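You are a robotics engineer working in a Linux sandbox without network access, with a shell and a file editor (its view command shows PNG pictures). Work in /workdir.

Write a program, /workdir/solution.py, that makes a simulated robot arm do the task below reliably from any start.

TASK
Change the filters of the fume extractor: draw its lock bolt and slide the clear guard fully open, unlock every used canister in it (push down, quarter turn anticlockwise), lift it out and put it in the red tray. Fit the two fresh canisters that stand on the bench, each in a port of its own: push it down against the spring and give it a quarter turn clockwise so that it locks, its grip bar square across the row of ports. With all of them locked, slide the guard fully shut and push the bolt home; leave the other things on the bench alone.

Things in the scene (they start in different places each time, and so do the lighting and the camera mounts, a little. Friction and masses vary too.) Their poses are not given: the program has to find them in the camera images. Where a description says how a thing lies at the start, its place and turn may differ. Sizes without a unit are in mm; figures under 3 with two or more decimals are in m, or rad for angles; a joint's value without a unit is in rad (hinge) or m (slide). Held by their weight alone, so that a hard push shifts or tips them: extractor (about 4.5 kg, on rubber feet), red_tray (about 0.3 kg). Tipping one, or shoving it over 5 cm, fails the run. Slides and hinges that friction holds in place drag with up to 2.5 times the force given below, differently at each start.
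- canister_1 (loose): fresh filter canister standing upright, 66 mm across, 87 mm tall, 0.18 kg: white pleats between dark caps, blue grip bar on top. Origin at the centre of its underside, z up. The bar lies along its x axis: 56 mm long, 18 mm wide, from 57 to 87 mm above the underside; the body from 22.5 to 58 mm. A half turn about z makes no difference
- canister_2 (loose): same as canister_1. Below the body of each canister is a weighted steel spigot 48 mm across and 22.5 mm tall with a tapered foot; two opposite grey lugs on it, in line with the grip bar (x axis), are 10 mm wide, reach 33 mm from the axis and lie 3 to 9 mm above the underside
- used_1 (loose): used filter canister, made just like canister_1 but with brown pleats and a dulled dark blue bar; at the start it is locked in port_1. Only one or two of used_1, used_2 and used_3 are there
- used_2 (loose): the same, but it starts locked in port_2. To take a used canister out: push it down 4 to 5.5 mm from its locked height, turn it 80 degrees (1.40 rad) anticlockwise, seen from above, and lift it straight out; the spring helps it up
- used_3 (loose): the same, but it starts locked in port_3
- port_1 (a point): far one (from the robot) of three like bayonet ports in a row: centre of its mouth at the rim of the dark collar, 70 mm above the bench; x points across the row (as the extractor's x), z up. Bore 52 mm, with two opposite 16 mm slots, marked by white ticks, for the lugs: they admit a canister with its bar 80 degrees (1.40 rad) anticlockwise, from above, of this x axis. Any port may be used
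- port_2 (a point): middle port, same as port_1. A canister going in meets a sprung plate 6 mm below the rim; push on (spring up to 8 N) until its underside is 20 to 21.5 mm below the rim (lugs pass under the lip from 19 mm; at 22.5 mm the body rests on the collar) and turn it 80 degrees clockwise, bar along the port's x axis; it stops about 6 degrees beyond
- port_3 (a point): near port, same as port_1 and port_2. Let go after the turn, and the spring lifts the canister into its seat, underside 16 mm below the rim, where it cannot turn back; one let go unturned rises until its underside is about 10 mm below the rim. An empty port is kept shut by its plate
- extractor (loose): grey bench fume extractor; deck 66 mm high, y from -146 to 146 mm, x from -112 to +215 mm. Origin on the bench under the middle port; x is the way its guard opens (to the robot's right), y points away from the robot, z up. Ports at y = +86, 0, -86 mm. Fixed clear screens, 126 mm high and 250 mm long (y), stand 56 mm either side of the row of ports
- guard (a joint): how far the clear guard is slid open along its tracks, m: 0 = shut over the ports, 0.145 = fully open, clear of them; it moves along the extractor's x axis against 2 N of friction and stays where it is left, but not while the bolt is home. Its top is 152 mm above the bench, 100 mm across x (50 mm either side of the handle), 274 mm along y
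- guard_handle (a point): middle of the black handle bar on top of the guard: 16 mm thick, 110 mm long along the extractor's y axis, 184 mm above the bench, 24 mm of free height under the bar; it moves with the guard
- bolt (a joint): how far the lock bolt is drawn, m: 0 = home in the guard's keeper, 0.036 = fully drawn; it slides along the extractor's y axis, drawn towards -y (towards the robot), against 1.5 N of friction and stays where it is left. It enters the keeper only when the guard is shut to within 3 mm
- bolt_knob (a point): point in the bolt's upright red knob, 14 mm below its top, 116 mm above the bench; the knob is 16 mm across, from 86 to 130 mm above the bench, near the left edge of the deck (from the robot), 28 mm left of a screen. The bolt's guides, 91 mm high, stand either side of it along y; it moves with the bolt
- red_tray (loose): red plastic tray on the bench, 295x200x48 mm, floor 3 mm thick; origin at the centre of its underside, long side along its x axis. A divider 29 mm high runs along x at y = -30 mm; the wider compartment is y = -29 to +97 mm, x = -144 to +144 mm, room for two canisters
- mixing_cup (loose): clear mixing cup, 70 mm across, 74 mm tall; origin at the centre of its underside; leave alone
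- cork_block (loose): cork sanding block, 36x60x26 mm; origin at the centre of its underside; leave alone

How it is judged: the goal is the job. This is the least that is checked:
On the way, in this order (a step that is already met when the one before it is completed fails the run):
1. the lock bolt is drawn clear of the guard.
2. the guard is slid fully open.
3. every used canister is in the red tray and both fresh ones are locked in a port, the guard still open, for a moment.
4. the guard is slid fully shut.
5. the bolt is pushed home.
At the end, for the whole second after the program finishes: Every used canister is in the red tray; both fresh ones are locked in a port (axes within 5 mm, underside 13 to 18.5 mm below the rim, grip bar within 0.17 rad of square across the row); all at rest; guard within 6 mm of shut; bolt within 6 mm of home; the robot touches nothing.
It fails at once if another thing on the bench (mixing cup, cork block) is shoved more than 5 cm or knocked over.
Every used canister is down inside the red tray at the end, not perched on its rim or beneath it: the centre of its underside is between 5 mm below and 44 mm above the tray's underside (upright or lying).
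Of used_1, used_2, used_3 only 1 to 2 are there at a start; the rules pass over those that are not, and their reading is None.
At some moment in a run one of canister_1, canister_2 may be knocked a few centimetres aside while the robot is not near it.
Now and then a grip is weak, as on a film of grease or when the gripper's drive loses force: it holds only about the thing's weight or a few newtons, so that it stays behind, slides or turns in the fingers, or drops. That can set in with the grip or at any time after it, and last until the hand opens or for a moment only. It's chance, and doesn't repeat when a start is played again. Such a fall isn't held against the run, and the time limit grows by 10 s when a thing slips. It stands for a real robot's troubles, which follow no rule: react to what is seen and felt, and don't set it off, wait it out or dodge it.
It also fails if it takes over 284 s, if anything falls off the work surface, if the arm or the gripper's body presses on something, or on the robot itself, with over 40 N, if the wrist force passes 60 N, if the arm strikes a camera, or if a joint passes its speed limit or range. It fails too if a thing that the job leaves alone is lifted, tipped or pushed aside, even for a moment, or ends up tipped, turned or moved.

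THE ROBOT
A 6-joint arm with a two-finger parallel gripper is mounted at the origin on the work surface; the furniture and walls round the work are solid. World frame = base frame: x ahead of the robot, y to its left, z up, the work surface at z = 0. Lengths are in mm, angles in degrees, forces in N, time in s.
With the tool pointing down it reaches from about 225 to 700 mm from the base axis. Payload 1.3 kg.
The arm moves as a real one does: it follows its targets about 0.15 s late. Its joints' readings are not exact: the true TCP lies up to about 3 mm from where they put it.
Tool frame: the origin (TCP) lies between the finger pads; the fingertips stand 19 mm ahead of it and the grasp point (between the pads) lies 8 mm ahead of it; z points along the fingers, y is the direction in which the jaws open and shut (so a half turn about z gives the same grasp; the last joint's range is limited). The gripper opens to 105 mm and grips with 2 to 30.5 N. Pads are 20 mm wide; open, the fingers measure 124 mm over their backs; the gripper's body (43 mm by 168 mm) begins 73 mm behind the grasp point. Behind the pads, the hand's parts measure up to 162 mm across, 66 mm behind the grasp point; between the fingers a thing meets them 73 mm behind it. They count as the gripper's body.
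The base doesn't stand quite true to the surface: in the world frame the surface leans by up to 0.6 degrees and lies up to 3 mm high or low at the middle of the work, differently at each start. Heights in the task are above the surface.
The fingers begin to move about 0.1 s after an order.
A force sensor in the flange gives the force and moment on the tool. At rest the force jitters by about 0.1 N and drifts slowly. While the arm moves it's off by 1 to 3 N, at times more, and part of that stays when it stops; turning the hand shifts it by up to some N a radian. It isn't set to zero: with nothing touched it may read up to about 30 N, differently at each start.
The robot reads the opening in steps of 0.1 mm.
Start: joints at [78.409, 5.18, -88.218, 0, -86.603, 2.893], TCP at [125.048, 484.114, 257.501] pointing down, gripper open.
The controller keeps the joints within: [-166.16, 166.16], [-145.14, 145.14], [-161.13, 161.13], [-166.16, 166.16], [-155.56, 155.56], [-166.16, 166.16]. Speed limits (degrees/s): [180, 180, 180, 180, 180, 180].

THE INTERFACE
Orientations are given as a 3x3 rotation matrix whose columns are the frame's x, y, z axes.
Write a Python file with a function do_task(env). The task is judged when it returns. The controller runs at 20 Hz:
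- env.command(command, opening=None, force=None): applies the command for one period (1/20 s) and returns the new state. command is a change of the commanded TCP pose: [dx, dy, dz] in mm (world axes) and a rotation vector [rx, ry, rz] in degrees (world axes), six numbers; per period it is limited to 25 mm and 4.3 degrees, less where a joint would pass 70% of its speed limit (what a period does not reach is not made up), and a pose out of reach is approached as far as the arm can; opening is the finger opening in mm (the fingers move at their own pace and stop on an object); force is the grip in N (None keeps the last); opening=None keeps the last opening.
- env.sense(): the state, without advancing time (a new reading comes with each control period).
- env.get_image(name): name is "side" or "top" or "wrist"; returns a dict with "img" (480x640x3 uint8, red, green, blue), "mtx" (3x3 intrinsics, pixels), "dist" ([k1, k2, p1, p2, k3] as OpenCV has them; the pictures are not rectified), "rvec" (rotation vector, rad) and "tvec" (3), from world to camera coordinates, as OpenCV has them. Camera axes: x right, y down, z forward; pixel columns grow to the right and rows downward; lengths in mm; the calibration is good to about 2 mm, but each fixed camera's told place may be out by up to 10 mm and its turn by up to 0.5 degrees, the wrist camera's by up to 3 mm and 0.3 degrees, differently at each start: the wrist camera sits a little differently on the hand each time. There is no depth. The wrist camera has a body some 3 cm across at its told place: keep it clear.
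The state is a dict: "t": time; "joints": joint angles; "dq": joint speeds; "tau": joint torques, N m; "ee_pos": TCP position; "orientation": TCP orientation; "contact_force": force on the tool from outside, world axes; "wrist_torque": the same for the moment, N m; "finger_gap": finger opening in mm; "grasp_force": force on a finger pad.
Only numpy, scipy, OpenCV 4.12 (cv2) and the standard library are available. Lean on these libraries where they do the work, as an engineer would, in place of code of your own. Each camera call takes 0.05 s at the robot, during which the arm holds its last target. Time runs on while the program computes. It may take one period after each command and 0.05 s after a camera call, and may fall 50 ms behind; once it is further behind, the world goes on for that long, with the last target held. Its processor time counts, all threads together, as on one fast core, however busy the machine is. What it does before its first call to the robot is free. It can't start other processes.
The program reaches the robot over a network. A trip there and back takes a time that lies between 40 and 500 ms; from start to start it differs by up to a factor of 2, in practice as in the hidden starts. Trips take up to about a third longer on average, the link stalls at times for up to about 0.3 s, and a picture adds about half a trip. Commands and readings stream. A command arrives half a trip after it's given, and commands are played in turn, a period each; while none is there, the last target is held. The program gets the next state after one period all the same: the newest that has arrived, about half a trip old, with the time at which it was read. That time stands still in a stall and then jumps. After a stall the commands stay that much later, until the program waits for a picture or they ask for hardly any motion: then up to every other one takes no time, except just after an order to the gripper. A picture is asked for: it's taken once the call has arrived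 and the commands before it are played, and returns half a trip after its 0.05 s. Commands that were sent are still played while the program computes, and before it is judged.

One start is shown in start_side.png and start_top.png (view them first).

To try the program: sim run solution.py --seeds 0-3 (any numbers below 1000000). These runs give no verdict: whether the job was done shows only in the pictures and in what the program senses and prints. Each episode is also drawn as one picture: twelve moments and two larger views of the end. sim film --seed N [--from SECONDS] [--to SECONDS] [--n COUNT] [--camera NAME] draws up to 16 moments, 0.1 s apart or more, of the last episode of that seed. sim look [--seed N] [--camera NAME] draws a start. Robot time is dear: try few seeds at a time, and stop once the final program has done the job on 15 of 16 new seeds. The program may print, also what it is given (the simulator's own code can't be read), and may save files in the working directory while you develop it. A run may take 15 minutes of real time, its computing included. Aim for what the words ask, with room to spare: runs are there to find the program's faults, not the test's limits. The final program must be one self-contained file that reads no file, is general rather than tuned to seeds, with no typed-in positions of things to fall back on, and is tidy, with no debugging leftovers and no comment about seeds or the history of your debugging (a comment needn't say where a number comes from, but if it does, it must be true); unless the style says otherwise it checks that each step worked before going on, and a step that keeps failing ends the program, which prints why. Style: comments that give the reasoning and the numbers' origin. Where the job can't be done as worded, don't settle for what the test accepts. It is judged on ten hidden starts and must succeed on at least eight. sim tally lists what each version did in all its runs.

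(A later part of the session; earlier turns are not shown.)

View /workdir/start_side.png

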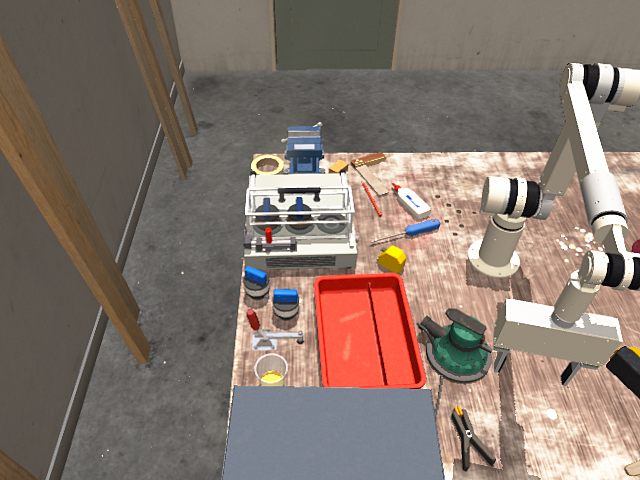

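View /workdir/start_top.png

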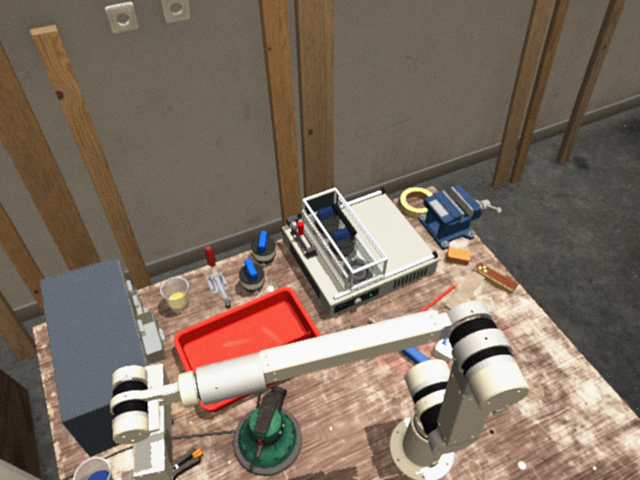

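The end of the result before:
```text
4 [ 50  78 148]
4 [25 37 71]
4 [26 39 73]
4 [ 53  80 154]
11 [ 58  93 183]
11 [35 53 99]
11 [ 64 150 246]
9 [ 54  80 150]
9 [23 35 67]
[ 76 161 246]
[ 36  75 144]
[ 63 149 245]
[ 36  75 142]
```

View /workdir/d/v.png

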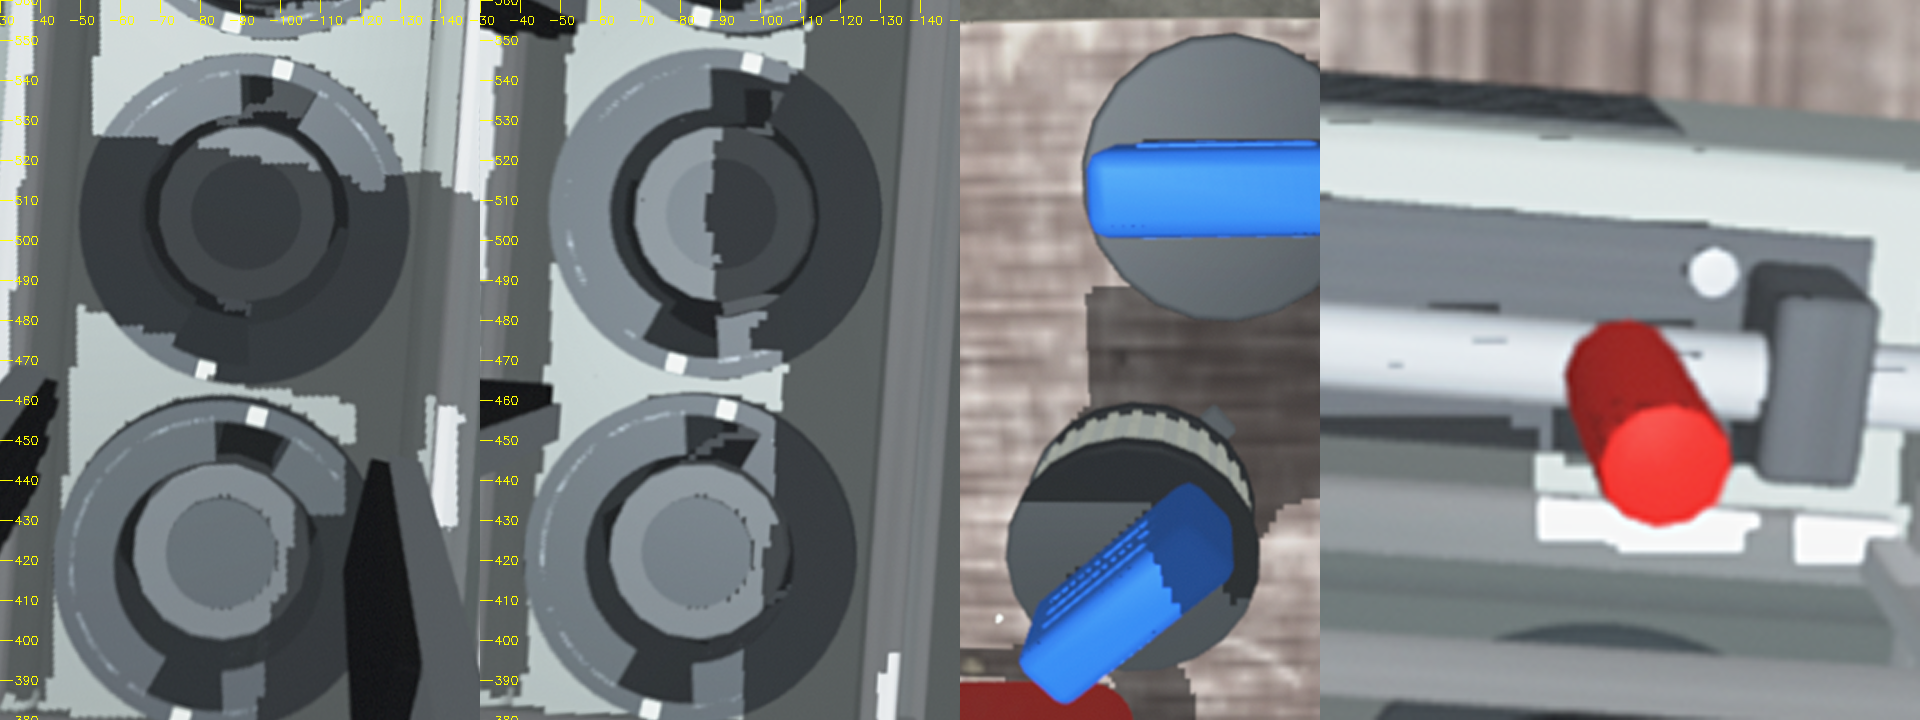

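```bash
cd /workdir; cat > solution.py <<'E'
"""Change the filter canisters of the fume extractor.

The fixed cameras say roughly where things are; the wrist camera, calibrated on
the bolt's knob at the start, measures them by fitting their known shapes.
Depths and end stops are found by feel. Every step is checked and repeated if
it did not work. Units: mm, degrees, N, s.
"""
import itertools

import cv2
import numpy as np
from scipy.optimize import least_squares, minimize
from scipy.spatial.transform import Rotation

# Sizes from the task description, in the extractor's frame.
PORT_Y = (86.0, 0.0, -86.0)
DECK_Z, RIM_Z = 66.0, 70.0
HANDLE_Z, GUARD_TRAVEL = 184.0, 145.0
KNOB_X, KNOB_TOP, KNOB_GRIP_Z, BOLT_TRAVEL = -84.0, 130.0, 116.0, 36.0
ENTRY_TURN = 80.0                    # the lugs pass the slots at this bar angle
LOCKED_Z = RIM_Z - 16.0              # height of a locked canister's underside
BOTTOM_Z = RIM_Z - 22.5              # the same with its body resting on the collar
CAP_TOP, BAR_TOP, BAR_WIDTH = 58.0, 87.0, 18.0
TRAY_SIZE, TRAY_RIM, TRAY_FLOOR = (295.0, 200.0), 48.0, 3.0
FINGERTIP, GRASP_POINT = 19.0, 8.0   # ahead of the TCP

# Sizes measured in wrist camera pictures.
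KNOB_Y = 81.0                        # with the bolt home
COLLAR_RADIUS = 41.2
FINGER_ROW = 298                     # the fingers stay below this row of the picture
CAMERA_AHEAD = 75.0                  # along the tool's x axis, from the camera's told pose

# TCP above a held canister's underside: the fingertips stay 6 mm above the cap,
# twice the camera's 3 mm of doubt.
HOLD = CAP_TOP + 6.0 + FINGERTIP
CLEAR_Z = HANDLE_Z + 8.0 + FINGERTIP + 24.0   # fingertips 24 mm over the tallest part
OPENING = 38.0                       # 10 mm to spare on either side of a bar
GRIP = 30.0
PERIOD = 0.05
TRIES = 4
UP = np.array([0.0, 0.0, 1.0])


class Failure(Exception):
    """A step that cannot be made to work."""


def heading(yaw):
    return np.array([np.cos(np.radians(yaw)), np.sin(np.radians(yaw)), 0.0])


def turn(yaw):
    return Rotation.from_euler("z", yaw, degrees=True)


def half_turn_near(yaw, near):
    """Of yaw and its half turns, the one closest to `near`."""
    return near + (yaw - near + 90.0) % 180.0 - 90.0


def at_height(point, z):
    return np.array([point[0], point[1], z])


class Frame:
    """An upright pose: a position and the heading of its x axis."""

    def __init__(self, origin, yaw):
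        self.origin, self.yaw = np.array(origin, float), float(yaw)
        self.axes = turn(self.yaw).as_matrix()

    def world(self, local):
        return self.origin + np.asarray(local, float) @ self.axes.T

    def local(self, point):
        return (np.asarray(point, float) - self.origin) @ self.axes


# ------------------------------------------------------------------ pictures

class View:
    """One picture with its camera model."""

    def __init__(self, shot, mount_error=None):
        self.rgb = shot["img"]
        self.mtx, self.dist = np.array(shot["mtx"], float), np.array(shot["dist"], float)
        self.told_axes = cv2.Rodrigues(np.array(shot["rvec"], float))[0].T
        self.told_centre = -self.told_axes @ np.ravel(shot["tvec"])
        self.on_wrist = mount_error is not None
        self.correct(mount_error if self.on_wrist else np.zeros(6))

    def correct(self, error):
        """Shift (mm) and turn (degrees) the told pose, in the camera's own axes."""
        self.centre = self.told_centre + self.told_axes @ error[:3]
        self.axes = self.told_axes @ cv2.Rodrigues(np.radians(error[3:]))[0]

    def ideal(self, points):
        """World points in the distortion-free picture, in pixels from its centre."""
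        q = (points - self.centre) @ self.axes
        return self.mtx[0, 0] * q[..., :2] / q[..., 2:]

    def undistort(self, pixels):
        pixels = np.array(pixels, float).reshape(-1, 1, 2)
        return self.mtx[0, 0] * cv2.undistortPoints(pixels, self.mtx, self.dist)[:, 0]

    def pixels(self, points):
        q = (np.reshape(points, (-1, 3)) - self.centre) @ self.axes
        return cv2.projectPoints(q, np.zeros(3), np.zeros(3), self.mtx, self.dist)[0][:, 0]

    def on_plane(self, pixels, z):
        """Where the rays through these pixels meet the level plane at height z."""
        ideal = self.undistort(pixels) / self.mtx[0, 0]
        rays = np.c_[ideal, np.ones(len(ideal))] @ self.axes.T
        return self.centre + rays * ((z - self.centre[2]) / rays[:, 2:])

    def in_sight(self, pixels):
        """Which pixels are clear of the picture's border and of the fingers."""
        rows, cols = self.rgb.shape[:2]
        last_row = FINGER_ROW if self.on_wrist else rows - 3
        u, v = pixels.T
        return (u > 2) & (u < cols - 3) & (v > 2) & (v < last_row)

    def sample(self, image, points):
        """The image's values at world points, and which of them are in sight."""
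        uv = self.pixels(points).astype(np.float32)
        values = cv2.remap(image, uv[None], None, cv2.INTER_CUBIC)[0]
        return values, self.in_sight(uv)

    def log_grey(self):
        """On a log scale an edge is as strong in shadow as in the light."""
        grey = cv2.cvtColor(self.rgb, cv2.COLOR_RGB2GRAY).astype(np.float32)
        return cv2.GaussianBlur(np.log(grey + 10.0), (0, 0), 0.8)


# Colours are judged by ratios, which shadows do not change. The limits lie about
# halfway between the colour of the thing and of what surrounds it.
def red_mask(view):
    r, g, b = cv2.split(view.rgb.astype(np.float32))
    return (r > 1.9 * g + 10) & (r > 1.9 * b + 10) & (g < 1.4 * b + 15)


def blue_mask(view):
    r, g, b = cv2.split(view.rgb.astype(np.float32))
    return (b > 1.7 * r + 6) & (b > 1.25 * g + 4)


class Blob:
    """A connected patch of one colour in a view."""

    ANGLES = np.linspace(0, 2 * np.pi, 32, endpoint=False)
    DIRECTIONS = np.array([np.cos(ANGLES), np.sin(ANGLES)])

    def __init__(self, view, contour):
        self.view, self.contour = view, contour[:, 0].astype(float)
        moments = cv2.moments(contour)
        self.area = moments["m00"]
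        self.middle = np.array([moments["m10"], moments["m01"]]) / self.area
        # A convex outline is described by how far it reaches in each direction;
        # the contour runs through pixel centres, half a pixel inside the edge.
        reach = view.undistort(self.contour) @ self.DIRECTIONS
        self.reach = reach.max(0) + 0.5
        self.valid = view.in_sight(self.contour[reach.argmax(0)])

    def place(self, z):
        return self.view.on_plane(self.middle, z)[0]

    def size(self, z):
        """Area in mm^2 as seen from the camera, were the blob at height z."""
        depth = (self.place(z) - self.view.centre) @ self.view.axes[:, 2]
        return self.area * (depth / self.view.mtx[0, 0]) ** 2

    def colour(self):
        inside = np.zeros(self.view.rgb.shape[:2], np.uint8)
        cv2.fillPoly(inside, [self.contour.astype(np.int32)], 1)
        return np.median(self.view.rgb[inside > 0], axis=0)

    def misfit(self, points):
        """Pixels by which the outline of a convex body overshoots this blob."""
        reach = (self.view.ideal(points) @ self.DIRECTIONS).max(0)
        return (reach - self.reach)[self.valid]


def blobs(view, mask):
    contours, _ = cv2.findContours(mask.astype(np.uint8), cv2.RETR_EXTERNAL,
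                                   cv2.CHAIN_APPROX_NONE)
    return [Blob(view, c) for c in contours if cv2.contourArea(c) > 15]


def nearest_blob(view, mask, point, sizes, within):
    """The blob of a fitting size that lies closest to a world point, or None."""
    found = [(np.linalg.norm(b.place(point[2]) - point), b) for b in blobs(view, mask)
             if sizes[0] < b.size(point[2]) < sizes[1] and b.valid.mean() > 0.5]
    distance, blob = min(found, key=lambda f: f[0], default=(np.inf, None))
    return blob if distance < within else None


def spot(views, mask_of, z, sizes):
    """Places where both fixed cameras see a blob at height z, with the blob in the
    first view. Their told poses may disagree by some 30 mm; things at other
    heights disagree by more."""
    side, top = ([b for b in blobs(v, mask_of(v)) if sizes[0] < b.size(z) < sizes[1]]
                 for v in views)
    pairs = [(np.linalg.norm(a.place(z) - b.place(z)), a, b) for a in side for b in top]
    return [((a.place(z) + b.place(z)) / 2, a)
            for gap, a, b in sorted(pairs, key=lambda p: p[0]) if gap < 35]


# -------------------------------------------------------------------- shapes

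def circle(radius, z, count=24):
    a = np.linspace(0, 2 * np.pi, count, endpoint=False)
    return np.c_[radius * np.cos(a), radius * np.sin(a), np.full(count, z)]


def bar_shape(rounding=3.5):
    """Points on the grip bar, whose edges are rounded, in the canister's frame."""
    ball = np.array([d for d in itertools.product((-1, 0, 1), repeat=3) if any(d)], float)
    ball *= rounding / np.linalg.norm(ball, axis=1, keepdims=True)
    x, y = 28.0 - rounding, BAR_WIDTH / 2 - rounding
    corners = itertools.product((-x, x), (-y, y), (CAP_TOP + 2.0, BAR_TOP - rounding))
    points = np.vstack([np.add(c, ball) for c in corners])
    points[:, 2] = np.maximum(points[:, 2], CAP_TOP)
    return points


BAR = bar_shape()
BAR_MIDDLE = (CAP_TOP + BAR_TOP) / 2
BAR_SIZES = (450.0, 3000.0)          # mm^2 seen: 18 x 29 end on, 1900 from a corner
KNOB = np.vstack([circle(8.0, 0.0), circle(8.0, -42.0)])   # from the middle of its top
KNOB_SIZES = (120.0, 1100.0)         # mm^2 seen: 200 from above, 700 from the side


def robust_fit(residuals, start):
    """Least squares that lets a few bad outline points go; also the median misfit."""
    fit = least_squares(residuals, start, loss="soft_l1", f_scale=0.7, max_nfev=30)
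    return fit.x, float(np.median(np.abs(fit.fun)))


def fit_canister(seen, z):
    """Pose of an upright canister from its bar's blobs, and the misfit in pixels.
    The underside is expected near height z."""
    outline = seen[-1].view.on_plane(seen[-1].contour, z + BAR_MIDDLE)[:, :2]
    (x, y), (width, height), angle = cv2.minAreaRect(outline.astype(np.float32))

    def residuals(q):
        points = Frame(q[:3], q[3]).world(BAR)
        return np.concatenate([b.misfit(points) - q[4] for b in seen]
                              + [[(q[2] - z) / 5.0, q[4] / 0.5]])   # q[4]: colour bleed

    q, misfit = robust_fit(residuals, [x, y, z, angle + 90.0 * (height > width), 0.0])
    return Frame(q[:3], q[3]), misfit


def is_fresh(blob):
    """Red over green is 0.47 on a fresh bar and 0.68 on a dulled one."""
    r, g, _ = blob.colour()
    return r < 0.58 * g


def edge_contrast(view, image, edge, outward, gap):
    """How much brighter it is just outside these edge points than just inside.
    Each point's share is capped so that a shadow's edge cannot outvote the rest."""
    values, seen = view.sample(image, np.vstack([edge + gap * outward, edge - gap * outward]))
    (outer, inner), seen = values.reshape(2, -1), seen.reshape(2, -1).all(0)
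    return np.sum(np.tanh((outer - inner) / 0.5) * seen)


def handle_contrast(view, image, frame, guard, gap):
    """Contrast along both sides of the black handle, the guard being this far open."""
    axis = frame.world([[guard, y, HANDLE_Z] for y in np.linspace(-50, 50, 40)])
    side = np.cross(frame.axes[:, 1], axis - view.centre)
    side /= np.linalg.norm(side, axis=1, keepdims=True)
    return edge_contrast(view, image, np.vstack([axis + 8 * side, axis - 8 * side]),
                         np.vstack([side, -side]), gap)


def collar_contrast(view, image, frame, ports, gap):
    """Contrast round the dark collars. Their outline is the lower edge on the side
    that faces the camera and the upper edge on the other."""
    outward = circle(1.0, 0.0, 60)
    centres = frame.world([[0.0, PORT_Y[i], RIM_Z] for i in ports])
    edge = np.vstack([c + COLLAR_RADIUS * outward for c in centres])
    outward = np.tile(outward, (len(ports), 1))
    edge[:, 2] -= (RIM_Z - DECK_Z) * (np.sum(outward * (view.centre - edge), axis=1) > 0)
    return edge_contrast(view, image, edge, outward, gap)


def climb(score, start, step):
    """The nearby maximum of score()."""
    simplex = np.vstack([start, start + np.diag(step)])
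    return minimize(lambda q: -score(q), start, method="Nelder-Mead",
                    options=dict(initial_simplex=simplex, xatol=0.03, fatol=0.03)).x


# ----------------------------------------------------------------------- arm

class Arm:
    """Keeps track of the commanded pose: a position and the heading (yaw) of the
    tool's x axis, the fingers pointing down."""

    def __init__(self, env):
        self.env = env
        self.state = env.sense()
        self.target, self.yaw = self.position, self.measured_yaw
        self.mount_error = np.zeros(6)

    @property
    def position(self):
        return np.array(self.state["ee_pos"])

    @property
    def measured_yaw(self):
        x = np.array(self.state["orientation"])[:, 0]
        return float(np.degrees(np.arctan2(x[1], x[0])))

    @property
    def force(self):
        return np.array(self.state["contact_force"])

    @property
    def gap(self):
        return self.state["finger_gap"]

    def send(self, target, yaw):
        self.state = self.env.command(np.r_[target - self.target, 0.0, 0.0, yaw - self.yaw])
        self.target, self.yaw = target, yaw

    def wait(self, periods):
        for _ in range(periods):
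            self.send(self.target, self.yaw)

    def settle(self):
        """Wait until the readings have come to rest. Readings repeat while the link
        stalls, so only new ones count."""
        self.wait(5)
        calm = 0
        for _ in range(40):
            time, position, yaw = self.state["t"], self.position, self.measured_yaw
            self.wait(1)
            if self.state["t"] > time:
                moved = np.linalg.norm(self.position - position) + abs(self.measured_yaw - yaw)
                calm = calm + 1 if moved < 0.15 else 0
            if calm >= 2:
                return

    def tare(self):
        """The force at rest, averaged over the jitter."""
        readings = []
        for _ in range(3):
            self.wait(1)
            readings.append(self.force)
        return np.mean(readings, axis=0)

    def move(self, target, yaw=None, speed=250.0, spin=55.0, until=None):
        """Go in a straight line with a smooth start and stop; the peak speeds are 1.5
        times the given ones. Returns False if until() cut the move short."""
        start, start_yaw = self.target, self.yaw
        way, swing = target - start, 0.0 if yaw is None else yaw - start_yaw
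        length = np.linalg.norm(way)
        # The root keeps the acceleration, 6 length / time^2, under 1.5 m/s^2.
        time = max(length / speed, abs(swing) / spin, np.sqrt(6 * length / 1500.0), PERIOD)
        for u in np.linspace(0, 1, int(np.ceil(time / PERIOD)) + 1)[1:]:
            share = u * u * (3 - 2 * u)
            self.send(start + share * way, start_yaw + share * swing)
            if until and until():
                return False
        return True

    def creep(self, direction, limit, speed, until):
        """Advance steadily, at most `limit` mm; True once until() holds. The target
        waits while the link stalls, so that it never runs far ahead of what is felt."""
        start, gone, stale = self.target, 0.0, 0
        while gone < limit:
            time = self.state["t"]
            gone += speed * PERIOD * (stale < 2)
            self.send(start + gone * direction, self.yaw)
            stale = 0 if self.state["t"] > time else stale + 1
            if until():
                return True
        return False

    def lower(self, target, speed=80.0, limit=12.0):
        """Go down to a target; False, having backed off, if something is in the way."""
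        rest = self.force[2]
        free = self.move(target, speed=speed, until=lambda: self.force[2] - rest > limit)
        if free:
            self.settle()
            free = self.force[2] - rest < limit
        if not free:
            self.move(self.position + 10 * UP)
        return free

    def rise(self, z=CLEAR_Z, speed=200.0):
        if self.target[2] < z:
            self.move(at_height(self.target, z), speed=speed)

    def travel(self, target, yaw):
        """Go to a point by way of the height that clears everything."""
        self.rise()
        self.move(at_height(target, max(target[2], CLEAR_Z)), yaw)
        if target[2] < CLEAR_Z:
            self.move(target, speed=150.0)

    def fingers(self, opening, force=GRIP, wait=True):
        """Order the fingers and wait until they have arrived or met something."""
        self.state = self.env.command(np.zeros(6), opening, force)
        if not wait:
            return
        self.wait(6)
        for _ in range(30):
            time, gap = self.state["t"], self.gap
            self.wait(1)
            arrived = abs(self.gap - opening) < 1.5
            gripping = opening < gap and self.state["grasp_force"] > 0.5
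            if self.state["t"] > time and abs(self.gap - gap) < 0.2 and (arrived or gripping):
                return

    def holds(self, width):
        return abs(self.gap - width) < 3.0

    def let_go(self):
        """Take the strain out of the arm, which gives like a spring, and open."""
        self.move(self.position)
        self.fingers(OPENING)

    def picture(self):
        shot = self.env.get_image("wrist")
        return View(shot, self.mount_error)

    def look(self, point, yaw, ahead=CAMERA_AHEAD, height=CLEAR_Z):
        """A wrist picture with the point this far ahead of the tool's axis; by default
        it is straight below the camera, where an error of height does no harm."""
        self.travel(at_height(point - ahead * heading(yaw), height), yaw)
        self.settle()
        return self.picture()

    def fixed_views(self):
        return [View(self.env.get_image(name)) for name in ("side", "top")]


# ----------------------------------------------------------------------- job

class Job:
    def __init__(self, env):
        self.arm = Arm(env)
        self.extractor = None        # its Frame; self.extractor.yaw is "across the row"
        self.tray_spots = []

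    def say(self, text):
        print(f"{self.arm.state['t']:6.1f} s  {text}")

    def run(self):
        self.arm.fingers(OPENING, wait=False)
        views = self.arm.fixed_views()
        fresh = self.spot_fresh(views)
        self.find_tray(views)
        self.find_extractor(views)
        self.set_bolt(BOLT_TRAVEL)
        self.set_guard(GUARD_TRAVEL)
        for port in self.occupied_ports():
            self.remove_used(port)
        self.measure_ports()
        # The near and middle ports keep the canisters away from the bench's far edge.
        for place, port in zip(fresh, (2, 1)):
            self.fit_fresh(place, port)
        self.set_guard(0.0)
        self.set_bolt(0.0)
        self.say("done")

    @property
    def along_row(self):
        """Tool yaw that puts the camera on the far side and the jaws across the row."""
        return self.extractor.yaw + 90.0

    # --- finding things

    def spot_fresh(self, views):
        places = []
        for place, blob in spot(views, blue_mask, BAR_MIDDLE, BAR_SIZES):
            if all(np.linalg.norm(place - p) > 45 for p in places):
                places.append(place)
        self.say(f"fresh canisters near {np.round(places).tolist()}")
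        if len(places) < 2:
            raise Failure("the two fresh canisters were not seen")
        return sorted(places[:2], key=np.linalg.norm)

    def find_tray(self, views):
        """Choose two spots in the wider compartment of the tray."""
        def largest_red(view):
            blob = max(blobs(view, red_mask(view)), key=lambda b: b.area, default=None)
            if blob is None:
                raise Failure("the red tray was not seen")
            rim = view.on_plane(blob.contour, TRAY_RIM)[:, :2].astype(np.float32)
            (x, y), (width, height), angle = cv2.minAreaRect(rim)
            yaw = half_turn_near(angle + 90.0 * (height > width), 90.0)
            return Frame([x, y, 0.0], yaw), np.array([max(width, height), min(width, height)])

        tray, _ = largest_red(views[0])
        for _ in range(TRIES):
            # From this height the whole tray fits in the picture.
            view = self.arm.look(tray.origin, tray.yaw - 90.0, ahead=10.0, height=340.0)
            tray, size = largest_red(view)
            if np.all(np.abs(size - TRAY_SIZE) < 20):
                break
        else:
            raise Failure(f"the red thing measures {size.round()}, unlike the tray")

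        # The divider, 30 mm to one side of the middle, shows as a step in brightness.
        grey = view.log_grey()

        def unevenness(side):
            lines = [tray.world([[x, side * y, 15.0] for x in range(-100, 101, 10)])
                     for y in range(18, 43)]
            return np.abs(np.diff([np.median(view.sample(grey, l)[0]) for l in lines])).sum()

        wide = 1.0 if unevenness(-1.0) > unevenness(1.0) else -1.0
        # Both spots lie towards the end at -x, on the robot's right, near the extractor.
        self.tray_spots = [tray.world([x, 31.0 * wide, TRAY_FLOOR]) for x in (0.0, -82.0)]
        self.say(f"tray at {tray.origin.round()}, size {size.round()}, wide side {wide}")

    def knob_blob(self, view, top, within):
        return nearest_blob(view, red_mask(view), top - 20 * UP, KNOB_SIZES, within)

    def find_extractor(self, views):
        """Calibrate the wrist camera on the knob, then take the heading from the handle."""
        arm = self.arm
        # The knob is the purest red of its size at its height.
        found = spot(views, red_mask, KNOB_TOP - 20.0, KNOB_SIZES)
        if not found:
            raise Failure("the bolt's knob was not seen")
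        place, _ = min(found, key=lambda f: f[1].colour()[1] / f[1].colour()[0])
        top = at_height(place, KNOB_TOP)

        # An error in the camera's mount turns with the hand and the knob does not, so
        # views from several headings tell them apart. In all of them the camera stays
        # over the knob or to its left, where the guard hides nothing.
        seen = []
        for yaw, ahead in ((0, 75), (80, 20), (0, 15), (-80, 80)):
            blob = self.knob_blob(arm.look(top, yaw, ahead), top, 45.0)
            if blob is None:
                raise Failure("the wrist camera did not find the bolt's knob")
            if not seen:
                top = at_height(blob.place(KNOB_TOP - 10.0), KNOB_TOP)
            seen.append(blob)
        doubt = np.array([1.7] * 3 + [0.17] * 3)   # spread of +-3 mm and +-0.3 degrees

        def residuals(q):
            for blob in seen:
                blob.view.correct(q[4:])
            return np.concatenate([b.misfit(q[:3] + KNOB) - q[3] for b in seen] + [q[4:] / doubt])

        q, misfit = robust_fit(residuals, np.r_[top, np.zeros(7)])
        top, arm.mount_error = q[:3], q[4:]
        self.say(f"knob {top.round(1)}, mount error {q[4:].round(2)}, bleed {q[3]:.2f} misfit {misfit:.2f}")
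        if misfit > 1.5:
            raise Failure("the knob's outline does not fit: no calibration")

        def frame(yaw):
            return Frame(top - turn(yaw).apply([KNOB_X, KNOB_Y, KNOB_TOP]), yaw)

        # The guard opens to the robot's right: search the headings around -90 degrees.
        view = arm.look(frame(-90.0).origin, -90.0, ahead=50.0, height=CLEAR_Z + 60.0)
        grey = view.log_grey()
        yaw = max(np.arange(-120.0, -60.0, 0.5),
                  key=lambda a: handle_contrast(view, grey, frame(a), 0.0, 2.0))
        yaw, shift = climb(lambda q: handle_contrast(view, grey, frame(q[0]), q[1], 0.6),
                           np.array([yaw, 0.0]), [0.5, 0.5])
        self.extractor = frame(yaw)
        self.say(f"extractor {self.extractor.origin.round(1)}, yaw {yaw:.2f} shift {shift:.2f} "
                 f"contrast {handle_contrast(view, grey, self.extractor, shift, 2.0):.1f}")

    def measure_ports(self):
        """Refine the extractor's pose on the three empty collars, from two places."""
        middle = self.extractor.origin
        views = [self.arm.look(middle, yaw, ahead, height) for yaw, ahead, height in (
            (self.extractor.yaw + ENTRY_TURN, 0.0, CLEAR_Z),
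            (self.extractor.yaw + ENTRY_TURN, 55.0, CLEAR_Z - 30.0))]
        greys = [v.log_grey() for v in views]
        q = np.r_[middle, self.extractor.yaw]
        for gap in (2.0, 0.6):
            def score(q):
                return sum(collar_contrast(v, g, Frame(q[:3], q[3]), range(3), gap)
                           for v, g in zip(views, greys))
            q = climb(score, q, [gap, gap, gap, gap / 2])
        self.say(f"ports {q.round(2)} moved {(q[:3] - middle).round(2)} score {score(q):.1f}")
        self.extractor = Frame(q[:3], q[3])

    def find_canister(self, place, yaw, within):
        """Pose of the upright canister whose underside is near `place`, and its bar's
        blob; None if there is none. The second, slanting view gives the height."""
        seen = []
        for ahead in (CAMERA_AHEAD - 10.0, 15.0):
            view = self.arm.look(place, yaw, ahead)
            blob = nearest_blob(view, blue_mask(view), place + BAR_MIDDLE * UP, BAR_SIZES, within)
            if blob is None:
                return None
            seen.append(blob)
            pose, misfit = fit_canister(seen, place[2])
            place = at_height(pose.origin, place[2])
        self.say(f"canister {pose.origin.round(1)} yaw {pose.yaw:.1f} misfit {misfit:.2f} colour {blob.colour()}")
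        return (pose, blob) if misfit < 1.5 else None

    def occupied_ports(self):
        view = self.arm.look(self.extractor.origin, self.extractor.yaw, 50.0, CLEAR_Z + 30.0)
        mask = blue_mask(view)
        ports = [i for i, y in enumerate(PORT_Y) if nearest_blob(
            view, mask, self.extractor.world([0.0, y, LOCKED_Z + BAR_MIDDLE]), BAR_SIZES, 25.0)]
        self.say(f"used canisters in ports {[i + 1 for i in ports]}")
        if not ports:
            raise Failure("no used canister was seen in the ports")
        return ports

    # --- bolt and guard

    def slide(self, grip, yaw, direction, distance):
        """Take the 16 mm bar at `grip` and push it to its end stop, about this far off.
        The jaws close along the slide, so the push does not rest on friction."""
        arm = self.arm
        tcp = grip + GRASP_POINT * UP
        arm.travel(tcp + 35 * UP, yaw)
        if not arm.lower(tcp):
            return
        arm.fingers(0.0)
        if arm.holds(16.0):
            rest = arm.tare()

            def drag():
                return (rest - arm.force) @ direction

            # Friction is 5 N at most and the sensor 3 N off, so 14 N means blocked.
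            if arm.move(tcp + max(distance - 2.0, 0.0) * direction, speed=70.0,
                        until=lambda: drag() > 14.0):
                arm.wait(4)
                sliding = drag()
                arm.creep(direction, 14.0, 8.0, lambda: drag() > max(sliding, 2.0) + 5.0)
            arm.settle()
            self.say(f"slid {(arm.position - tcp) @ direction:.1f} of {distance:.1f} force {(arm.force - rest).round(1)}")
        arm.let_go()

    def bolt_reading(self, guess):
        top = self.extractor.world([KNOB_X, KNOB_Y - guess, KNOB_TOP])
        blob = self.knob_blob(self.arm.look(top, self.extractor.yaw), top, 50.0)
        if blob is None:
            raise Failure("lost sight of the bolt's knob")
        xy, _ = robust_fit(lambda q: blob.misfit(at_height(q, top[2]) + KNOB),
                           blob.place(top[2])[:2])
        return KNOB_Y - self.extractor.local(at_height(xy, top[2]))[1]

    def set_bolt(self, goal):
        drawn = BOLT_TRAVEL - goal
        direction = self.extractor.axes[:, 1] * (-1.0 if goal else 1.0)
        for _ in range(TRIES):
            self.slide(self.extractor.world([KNOB_X, KNOB_Y - drawn, KNOB_GRIP_Z]),
                       self.extractor.yaw, direction, abs(goal - drawn))
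            drawn = self.bolt_reading(goal)
            self.say(f"bolt drawn {drawn:.1f} mm")
            if abs(drawn - goal) < 2.5:
                return
            if not goal:
                self.set_guard(0.0, self.guard_reading(0.0))   # the keeper may be out of line
        raise Failure("the bolt does not reach its end")

    def guard_reading(self, guess):
        handle = self.extractor.world([guess, 0.0, HANDLE_Z])
        view = self.arm.look(handle, self.along_row, 45.0, CLEAR_Z + 60.0)
        grey = view.log_grey()

        def score(opening, gap):
            return handle_contrast(view, grey, self.extractor, opening, gap)

        opening = max(np.arange(-5.0, GUARD_TRAVEL + 6.0), key=lambda x: score(x, 2.0))
        self.say(f"handle contrast {score(opening, 2.0):.1f}")
        return climb(lambda q: score(q[0], 0.6), np.array([opening]), [0.5])[0]

    def set_guard(self, goal, opening=None):
        opening = GUARD_TRAVEL - goal if opening is None else opening
        direction = self.extractor.axes[:, 0] * (1.0 if goal else -1.0)
        for _ in range(TRIES):
            self.slide(self.extractor.world([opening, 0.0, HANDLE_Z]),
                       self.along_row, direction, abs(goal - opening))
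            opening = self.guard_reading(goal)
            self.say(f"guard open {opening:.1f} mm")
            if abs(opening - goal) < 2.5:
                return
        raise Failure("the guard does not reach its end")

    # --- canisters

    def take(self, pose, near_yaw):
        """Close the fingers on a canister's bar."""
        arm = self.arm
        tcp = pose.origin + HOLD * UP
        arm.travel(tcp + 35 * UP, half_turn_near(pose.yaw, near_yaw))
        if not arm.lower(tcp, speed=60.0):
            return False
        arm.fingers(0.0)
        if not arm.holds(BAR_WIDTH):
            arm.fingers(OPENING)
            return False
        return True

    def push_in(self, port, rest):
        """Press the held canister down until its body meets the collar and ease it back
        to the middle of the range in which it may be turned, 1.75 mm higher. `rest` is
        the force with nothing touched. False if it stops short of the bottom."""
        arm = self.arm
        bottom = self.extractor.world([0.0, PORT_Y[port], BOTTOM_Z + HOLD])[2]

        def blocked():
            return arm.force[2] - rest[2] > 13.0    # the spring gives 8 N at most

        if not arm.creep(-UP, arm.target[2] - bottom - 2.0, 15.0, blocked):
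            arm.creep(-UP, 22.0, 6.0, blocked)
        arm.settle()
        stop = arm.position[2]
        self.say(f"stop {stop - bottom:+.1f} force {(arm.force - rest).round(1)} xy {self.extractor.local(arm.position)[:2].round(1)}")
        if stop > bottom + 4.0 or arm.force[2] - rest[2] < 9.0:
            return False
        # The arm must unload before it moves; it then runs on for about 0.9 mm.
        arm.creep(UP, 12.0, 3.0, lambda: arm.position[2] > stop + 0.8)
        arm.settle()
        self.say(f"eased {arm.position[2] - stop:.2f} force {(arm.force - rest).round(1)}")
        return True

    def twist(self, yaw):
        """Turn the canister in its port; False if it jams or the fingers are prised open."""
        arm = self.arm
        rest = arm.state["wrist_torque"][2]
        z = arm.position[2]

        def jammed():
            return abs(arm.state["wrist_torque"][2] - rest) > 0.8 or not arm.holds(BAR_WIDTH)

        turned = arm.move(arm.target, yaw, spin=40.0, until=jammed)
        arm.settle()
        self.say(f"twist {turned} err {arm.measured_yaw - yaw:.1f} dz {arm.position[2] - z:.2f} torque {arm.state['wrist_torque'][2] - rest:.2f}")
        return turned and not jammed()

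    def remove_used(self, port):
        arm = self.arm
        seat = self.extractor.world([0.0, PORT_Y[port], LOCKED_Z])
        for _ in range(TRIES):
            found = self.find_canister(seat, self.extractor.yaw, 25.0)
            if found is None:
                raise Failure("lost a used canister")
            if not self.take(found[0], self.extractor.yaw + ENTRY_TURN / 2):
                continue
            rest = arm.tare()
            if not (self.push_in(port, rest) and self.twist(self.extractor.yaw + ENTRY_TURN)):
                arm.let_go()
                continue
            arm.move(arm.target + 35 * UP, speed=25.0)
            arm.settle()
            if not arm.holds(BAR_WIDTH):
                arm.fingers(OPENING)
                continue
            spot_in_tray = self.tray_spots[0]
            arm.travel(spot_in_tray + (HOLD + 20.0) * UP, 0.0)
            arm.settle()
            rest = arm.tare()
            arm.creep(-UP, 30.0, 15.0, lambda: arm.force[2] - rest[2] > 3.5)
            arm.settle()
            self.say(f"set down {arm.position.round(1)} gap {arm.gap:.1f}")
            arm.let_go()
            self.tray_spots.pop(0)
            return
        raise Failure("a used canister does not come out")

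    def fit_fresh(self, place, port):
        arm = self.arm
        place = at_height(place, self.extractor.origin[2])
        mouth = self.extractor.world([0.0, PORT_Y[port], RIM_Z])
        for _ in range(TRIES):
            found = self.find_canister(place, 0.0, 60.0)
            if found is None:
                raise Failure("lost a fresh canister")
            if not self.take(found[0], 0.0):
                continue
            arm.travel(mouth + (HOLD + 6.0) * UP, self.extractor.yaw + ENTRY_TURN)
            arm.settle()
            rest = arm.tare()
            self.say(f"over port: gap {arm.gap:.1f} {(arm.position - arm.target).round(2)}")
            if not self.push_in(port, rest):
                raise Failure("no entry")
            self.twist(self.extractor.yaw)
            arm.move(arm.position + 4.0 * UP, speed=10.0)
            arm.fingers(OPENING)
            pose, _ = self.find_canister(mouth - 16.0 * UP, self.extractor.yaw, 25.0)
            self.say(f"locked at {self.extractor.local(pose.origin).round(1)} "
                     f"{half_turn_near(pose.yaw - self.extractor.yaw, 0):.1f}")
            return
        raise Failure("a fresh canister does not go in")


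def do_task(env):
    job = Job(env)
    try:
        job.run()
    except Failure as failure:
        job.say(f"stopped: {failure}")
E
cat > devtail.py <<'E'

_real = do_task
def do_task(env):
    import pickle, os
    class W:
        def __init__(s): s.log=[]; s.ims=[]
        def sense(s): return env.sense()
        def command(s,c,o=None,f=None):
            st=env.command(c,o,f); s.log.append((np.array(c),o,st)); return st
        def get_image(s,n):
            im=env.get_image(n); s.ims.append((n,env.sense()['t'],im)); return im
    w=W(); key=int(abs(env.sense()['contact_force'][0])*1000); print('log',key)
    try: _real(w)
    finally: pickle.dump((w.log,w.ims),open(f'd/run{key}.pkl','wb'))
E
cat > r.sh <<'E'
cat solution.py ${2:-devtail.py} > dev.py; sim run dev.py --seeds $1
E
cat > t2.py <<'E'
from solution import *
import pickle,glob
for f in sorted(glob.glob('d/st*')):
    o=pickle.load(open(f,'rb'))[1]; v=[View(o[n]) for n in ('side','top')]
    print(f,[(p.round()[:2].tolist(),b.colour().tolist(),round(b.size(110))) for p,b in spot(v,red_mask,110,KNOB_SIZES)])
    print('    ',[(p.round()[:2].tolist(),b.colour().tolist(),round(b.size(72))) for p,b in spot(v,blue_mask,72.5,BAR_SIZES)])
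E
python3 t2.py; time sh r.sh 0
```

```text
d/st0_1084_6039.pkl [([593.0, -11.0], [173.0, 14.0, 5.0], 435), ([625.0, 263.0], [146.0, 39.0, 32.0], 681), ([255.0, -175.0], [229.0, 43.0, 34.5], 155)]
     [([543.0, 133.0], [21.0, 89.0, 194.0], 1292), ([639.0, 110.0], [21.0, 107.5, 229.5], 1061)]
d/st10_1154_3914.pkl [([599.0, 7.0], [168.0, 62.0, 58.0], 361), ([254.0, -170.0], [232.0, 68.0, 58.5], 127)]
     [([524.0, 110.0], [100.0, 143.0, 245.0], 613), ([636.0, 106.0], [73.0, 130.0, 237.0], 909)]
d/st11_1162_9015.pkl [([602.0, 21.0], [224.0, 57.0, 55.0], 391)]
     [([629.0, 122.0], [56.0, 117.0, 236.0], 1503), ([532.0, 164.0], [67.0, 124.0, 246.0], 1165)]
d/st1_1085_452.pkl [([597.0, -3.0], [226.0, 9.0, 0.0], 399), ([635.0, 268.0], [197.0, 50.0, 40.0], 675)]
     [([545.0, 92.0], [25.0, 103.0, 228.0], 1473), ([648.0, 128.0], [24.5, 117.0, 252.0], 974)]
d/st2_1087_5455.pkl [([590.0, -10.0], [123.0, 12.0, 5.0], 436), ([623.0, 257.0], [118.0, 32.0, 26.0], 686), ([256.0, -190.0], [232.0, 38.0, 27.0], 158)]
     [([635.0, 100.0], [21.0, 89.0, 170.0], 1264), ([548.0, 162.0], [21.0, 67.0, 137.0], 1470)]
d/st3_1086_1688.pkl [([249.0, -172.0], [238.0, 41.0, 31.0], 130), ([573.0, 11.0], [173.0, 15.0, 2.0], 450), ([616.0, 267.0], [140.0, 37.0, 29.0], 677)]
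     [([543.0, 182.0], [27.0, 89.5, 180.0], 1504), ([618.0, 106.0], [25.0, 86.0, 175.5], 1486)]
d/st4_1111_13639.pkl [([249.0, -175.0], [238.5, 63.0, 53.5], 141), ([589.0, -2.0], [142.0, 42.0, 40.0], 391), ([615.0, 262.0], [125.0, 45.0, 40.0], 674)]
     [([612.0, 126.0], [43.0, 91.0, 184.0], 1293), ([525.0, 135.0], [55.0, 91.0, 176.0], 1341)]
d/st5_1119_2595.pkl [([601.0, 26.0], [117.0, 9.0, 2.0], 433), ([620.0, 259.0], [104.0, 24.0, 19.0], 676)]
     [([612.0, 153.0], [20.0, 86.0, 179.0], 1347), ([520.0, 186.0], [26.0, 122.0, 250.0], 1048), ([509.0, -492.0], [87.0, 117.0, 164.0], 459)]
d/st6_1122_5971.pkl [([595.0, 2.0], [153.5, 4.0, 0.0], 407), ([628.0, 263.0], [129.0, 31.0, 25.0], 690), ([258.0, -183.0], [240.0, 41.0, 30.0], 144)]
     [([625.0, 178.0], [17.0, 76.0, 179.0], 1391), ([537.0, 110.0], [17.0, 73.0, 164.0], 1505)]
d/st7_1125_3232.pkl [([595.0, 12.0], [133.0, 20.0, 15.5], 438), ([628.0, 263.0], [115.0, 30.0, 24.0], 689)]
     [([555.0, 110.0], [23.0, 81.0, 174.0], 1515), ([625.0, 173.0], [18.0, 76.0, 181.5], 1500)]
d/st8_1143_259.pkl [([621.0, 253.0], [148.0, 53.5, 46.0], 590), ([575.0, 10.0], [174.0, 56.0, 49.0], 385)]
     [([632.0, 129.0], [57.0, 112.0, 224.5], 1094), ([510.0, 124.0], [86.0, 136.0, 249.0], 651), ([181.0, -79.0], [123.0, 167.0, 239.0], 1290)]
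d/st9_1146_5984.pkl [([593.0, 26.0], [131.5, 47.5, 45.0], 388), ([628.0, 272.0], [125.0, 49.0, 46.0], 632)]
     [([540.0, 113.0], [68.0, 126.0, 251.0], 859), ([636.0, 162.0], [53.0, 124.0, 246.0], 907)]
seed 0: ran (5.37 s)
  peaks (forces smoothed over 0.04 s; joint_speed as a share of its limit): {'wrist_N': 0.63, 'joint_speed': 0.23}
  printed:
    log 6039
       0.0 s  fresh canisters near [[543.0, 133.0, 73.0], [639.0, 110.0, 72.0]]
       3.9 s  stopped: the red thing measures [320. 224.], unlike the tray
seed 0 drawn, picture: /workdir/pics/film_16_0.png
1 run

real	0m7.700s
user	0m0.011s
sys	0m0.017s
```

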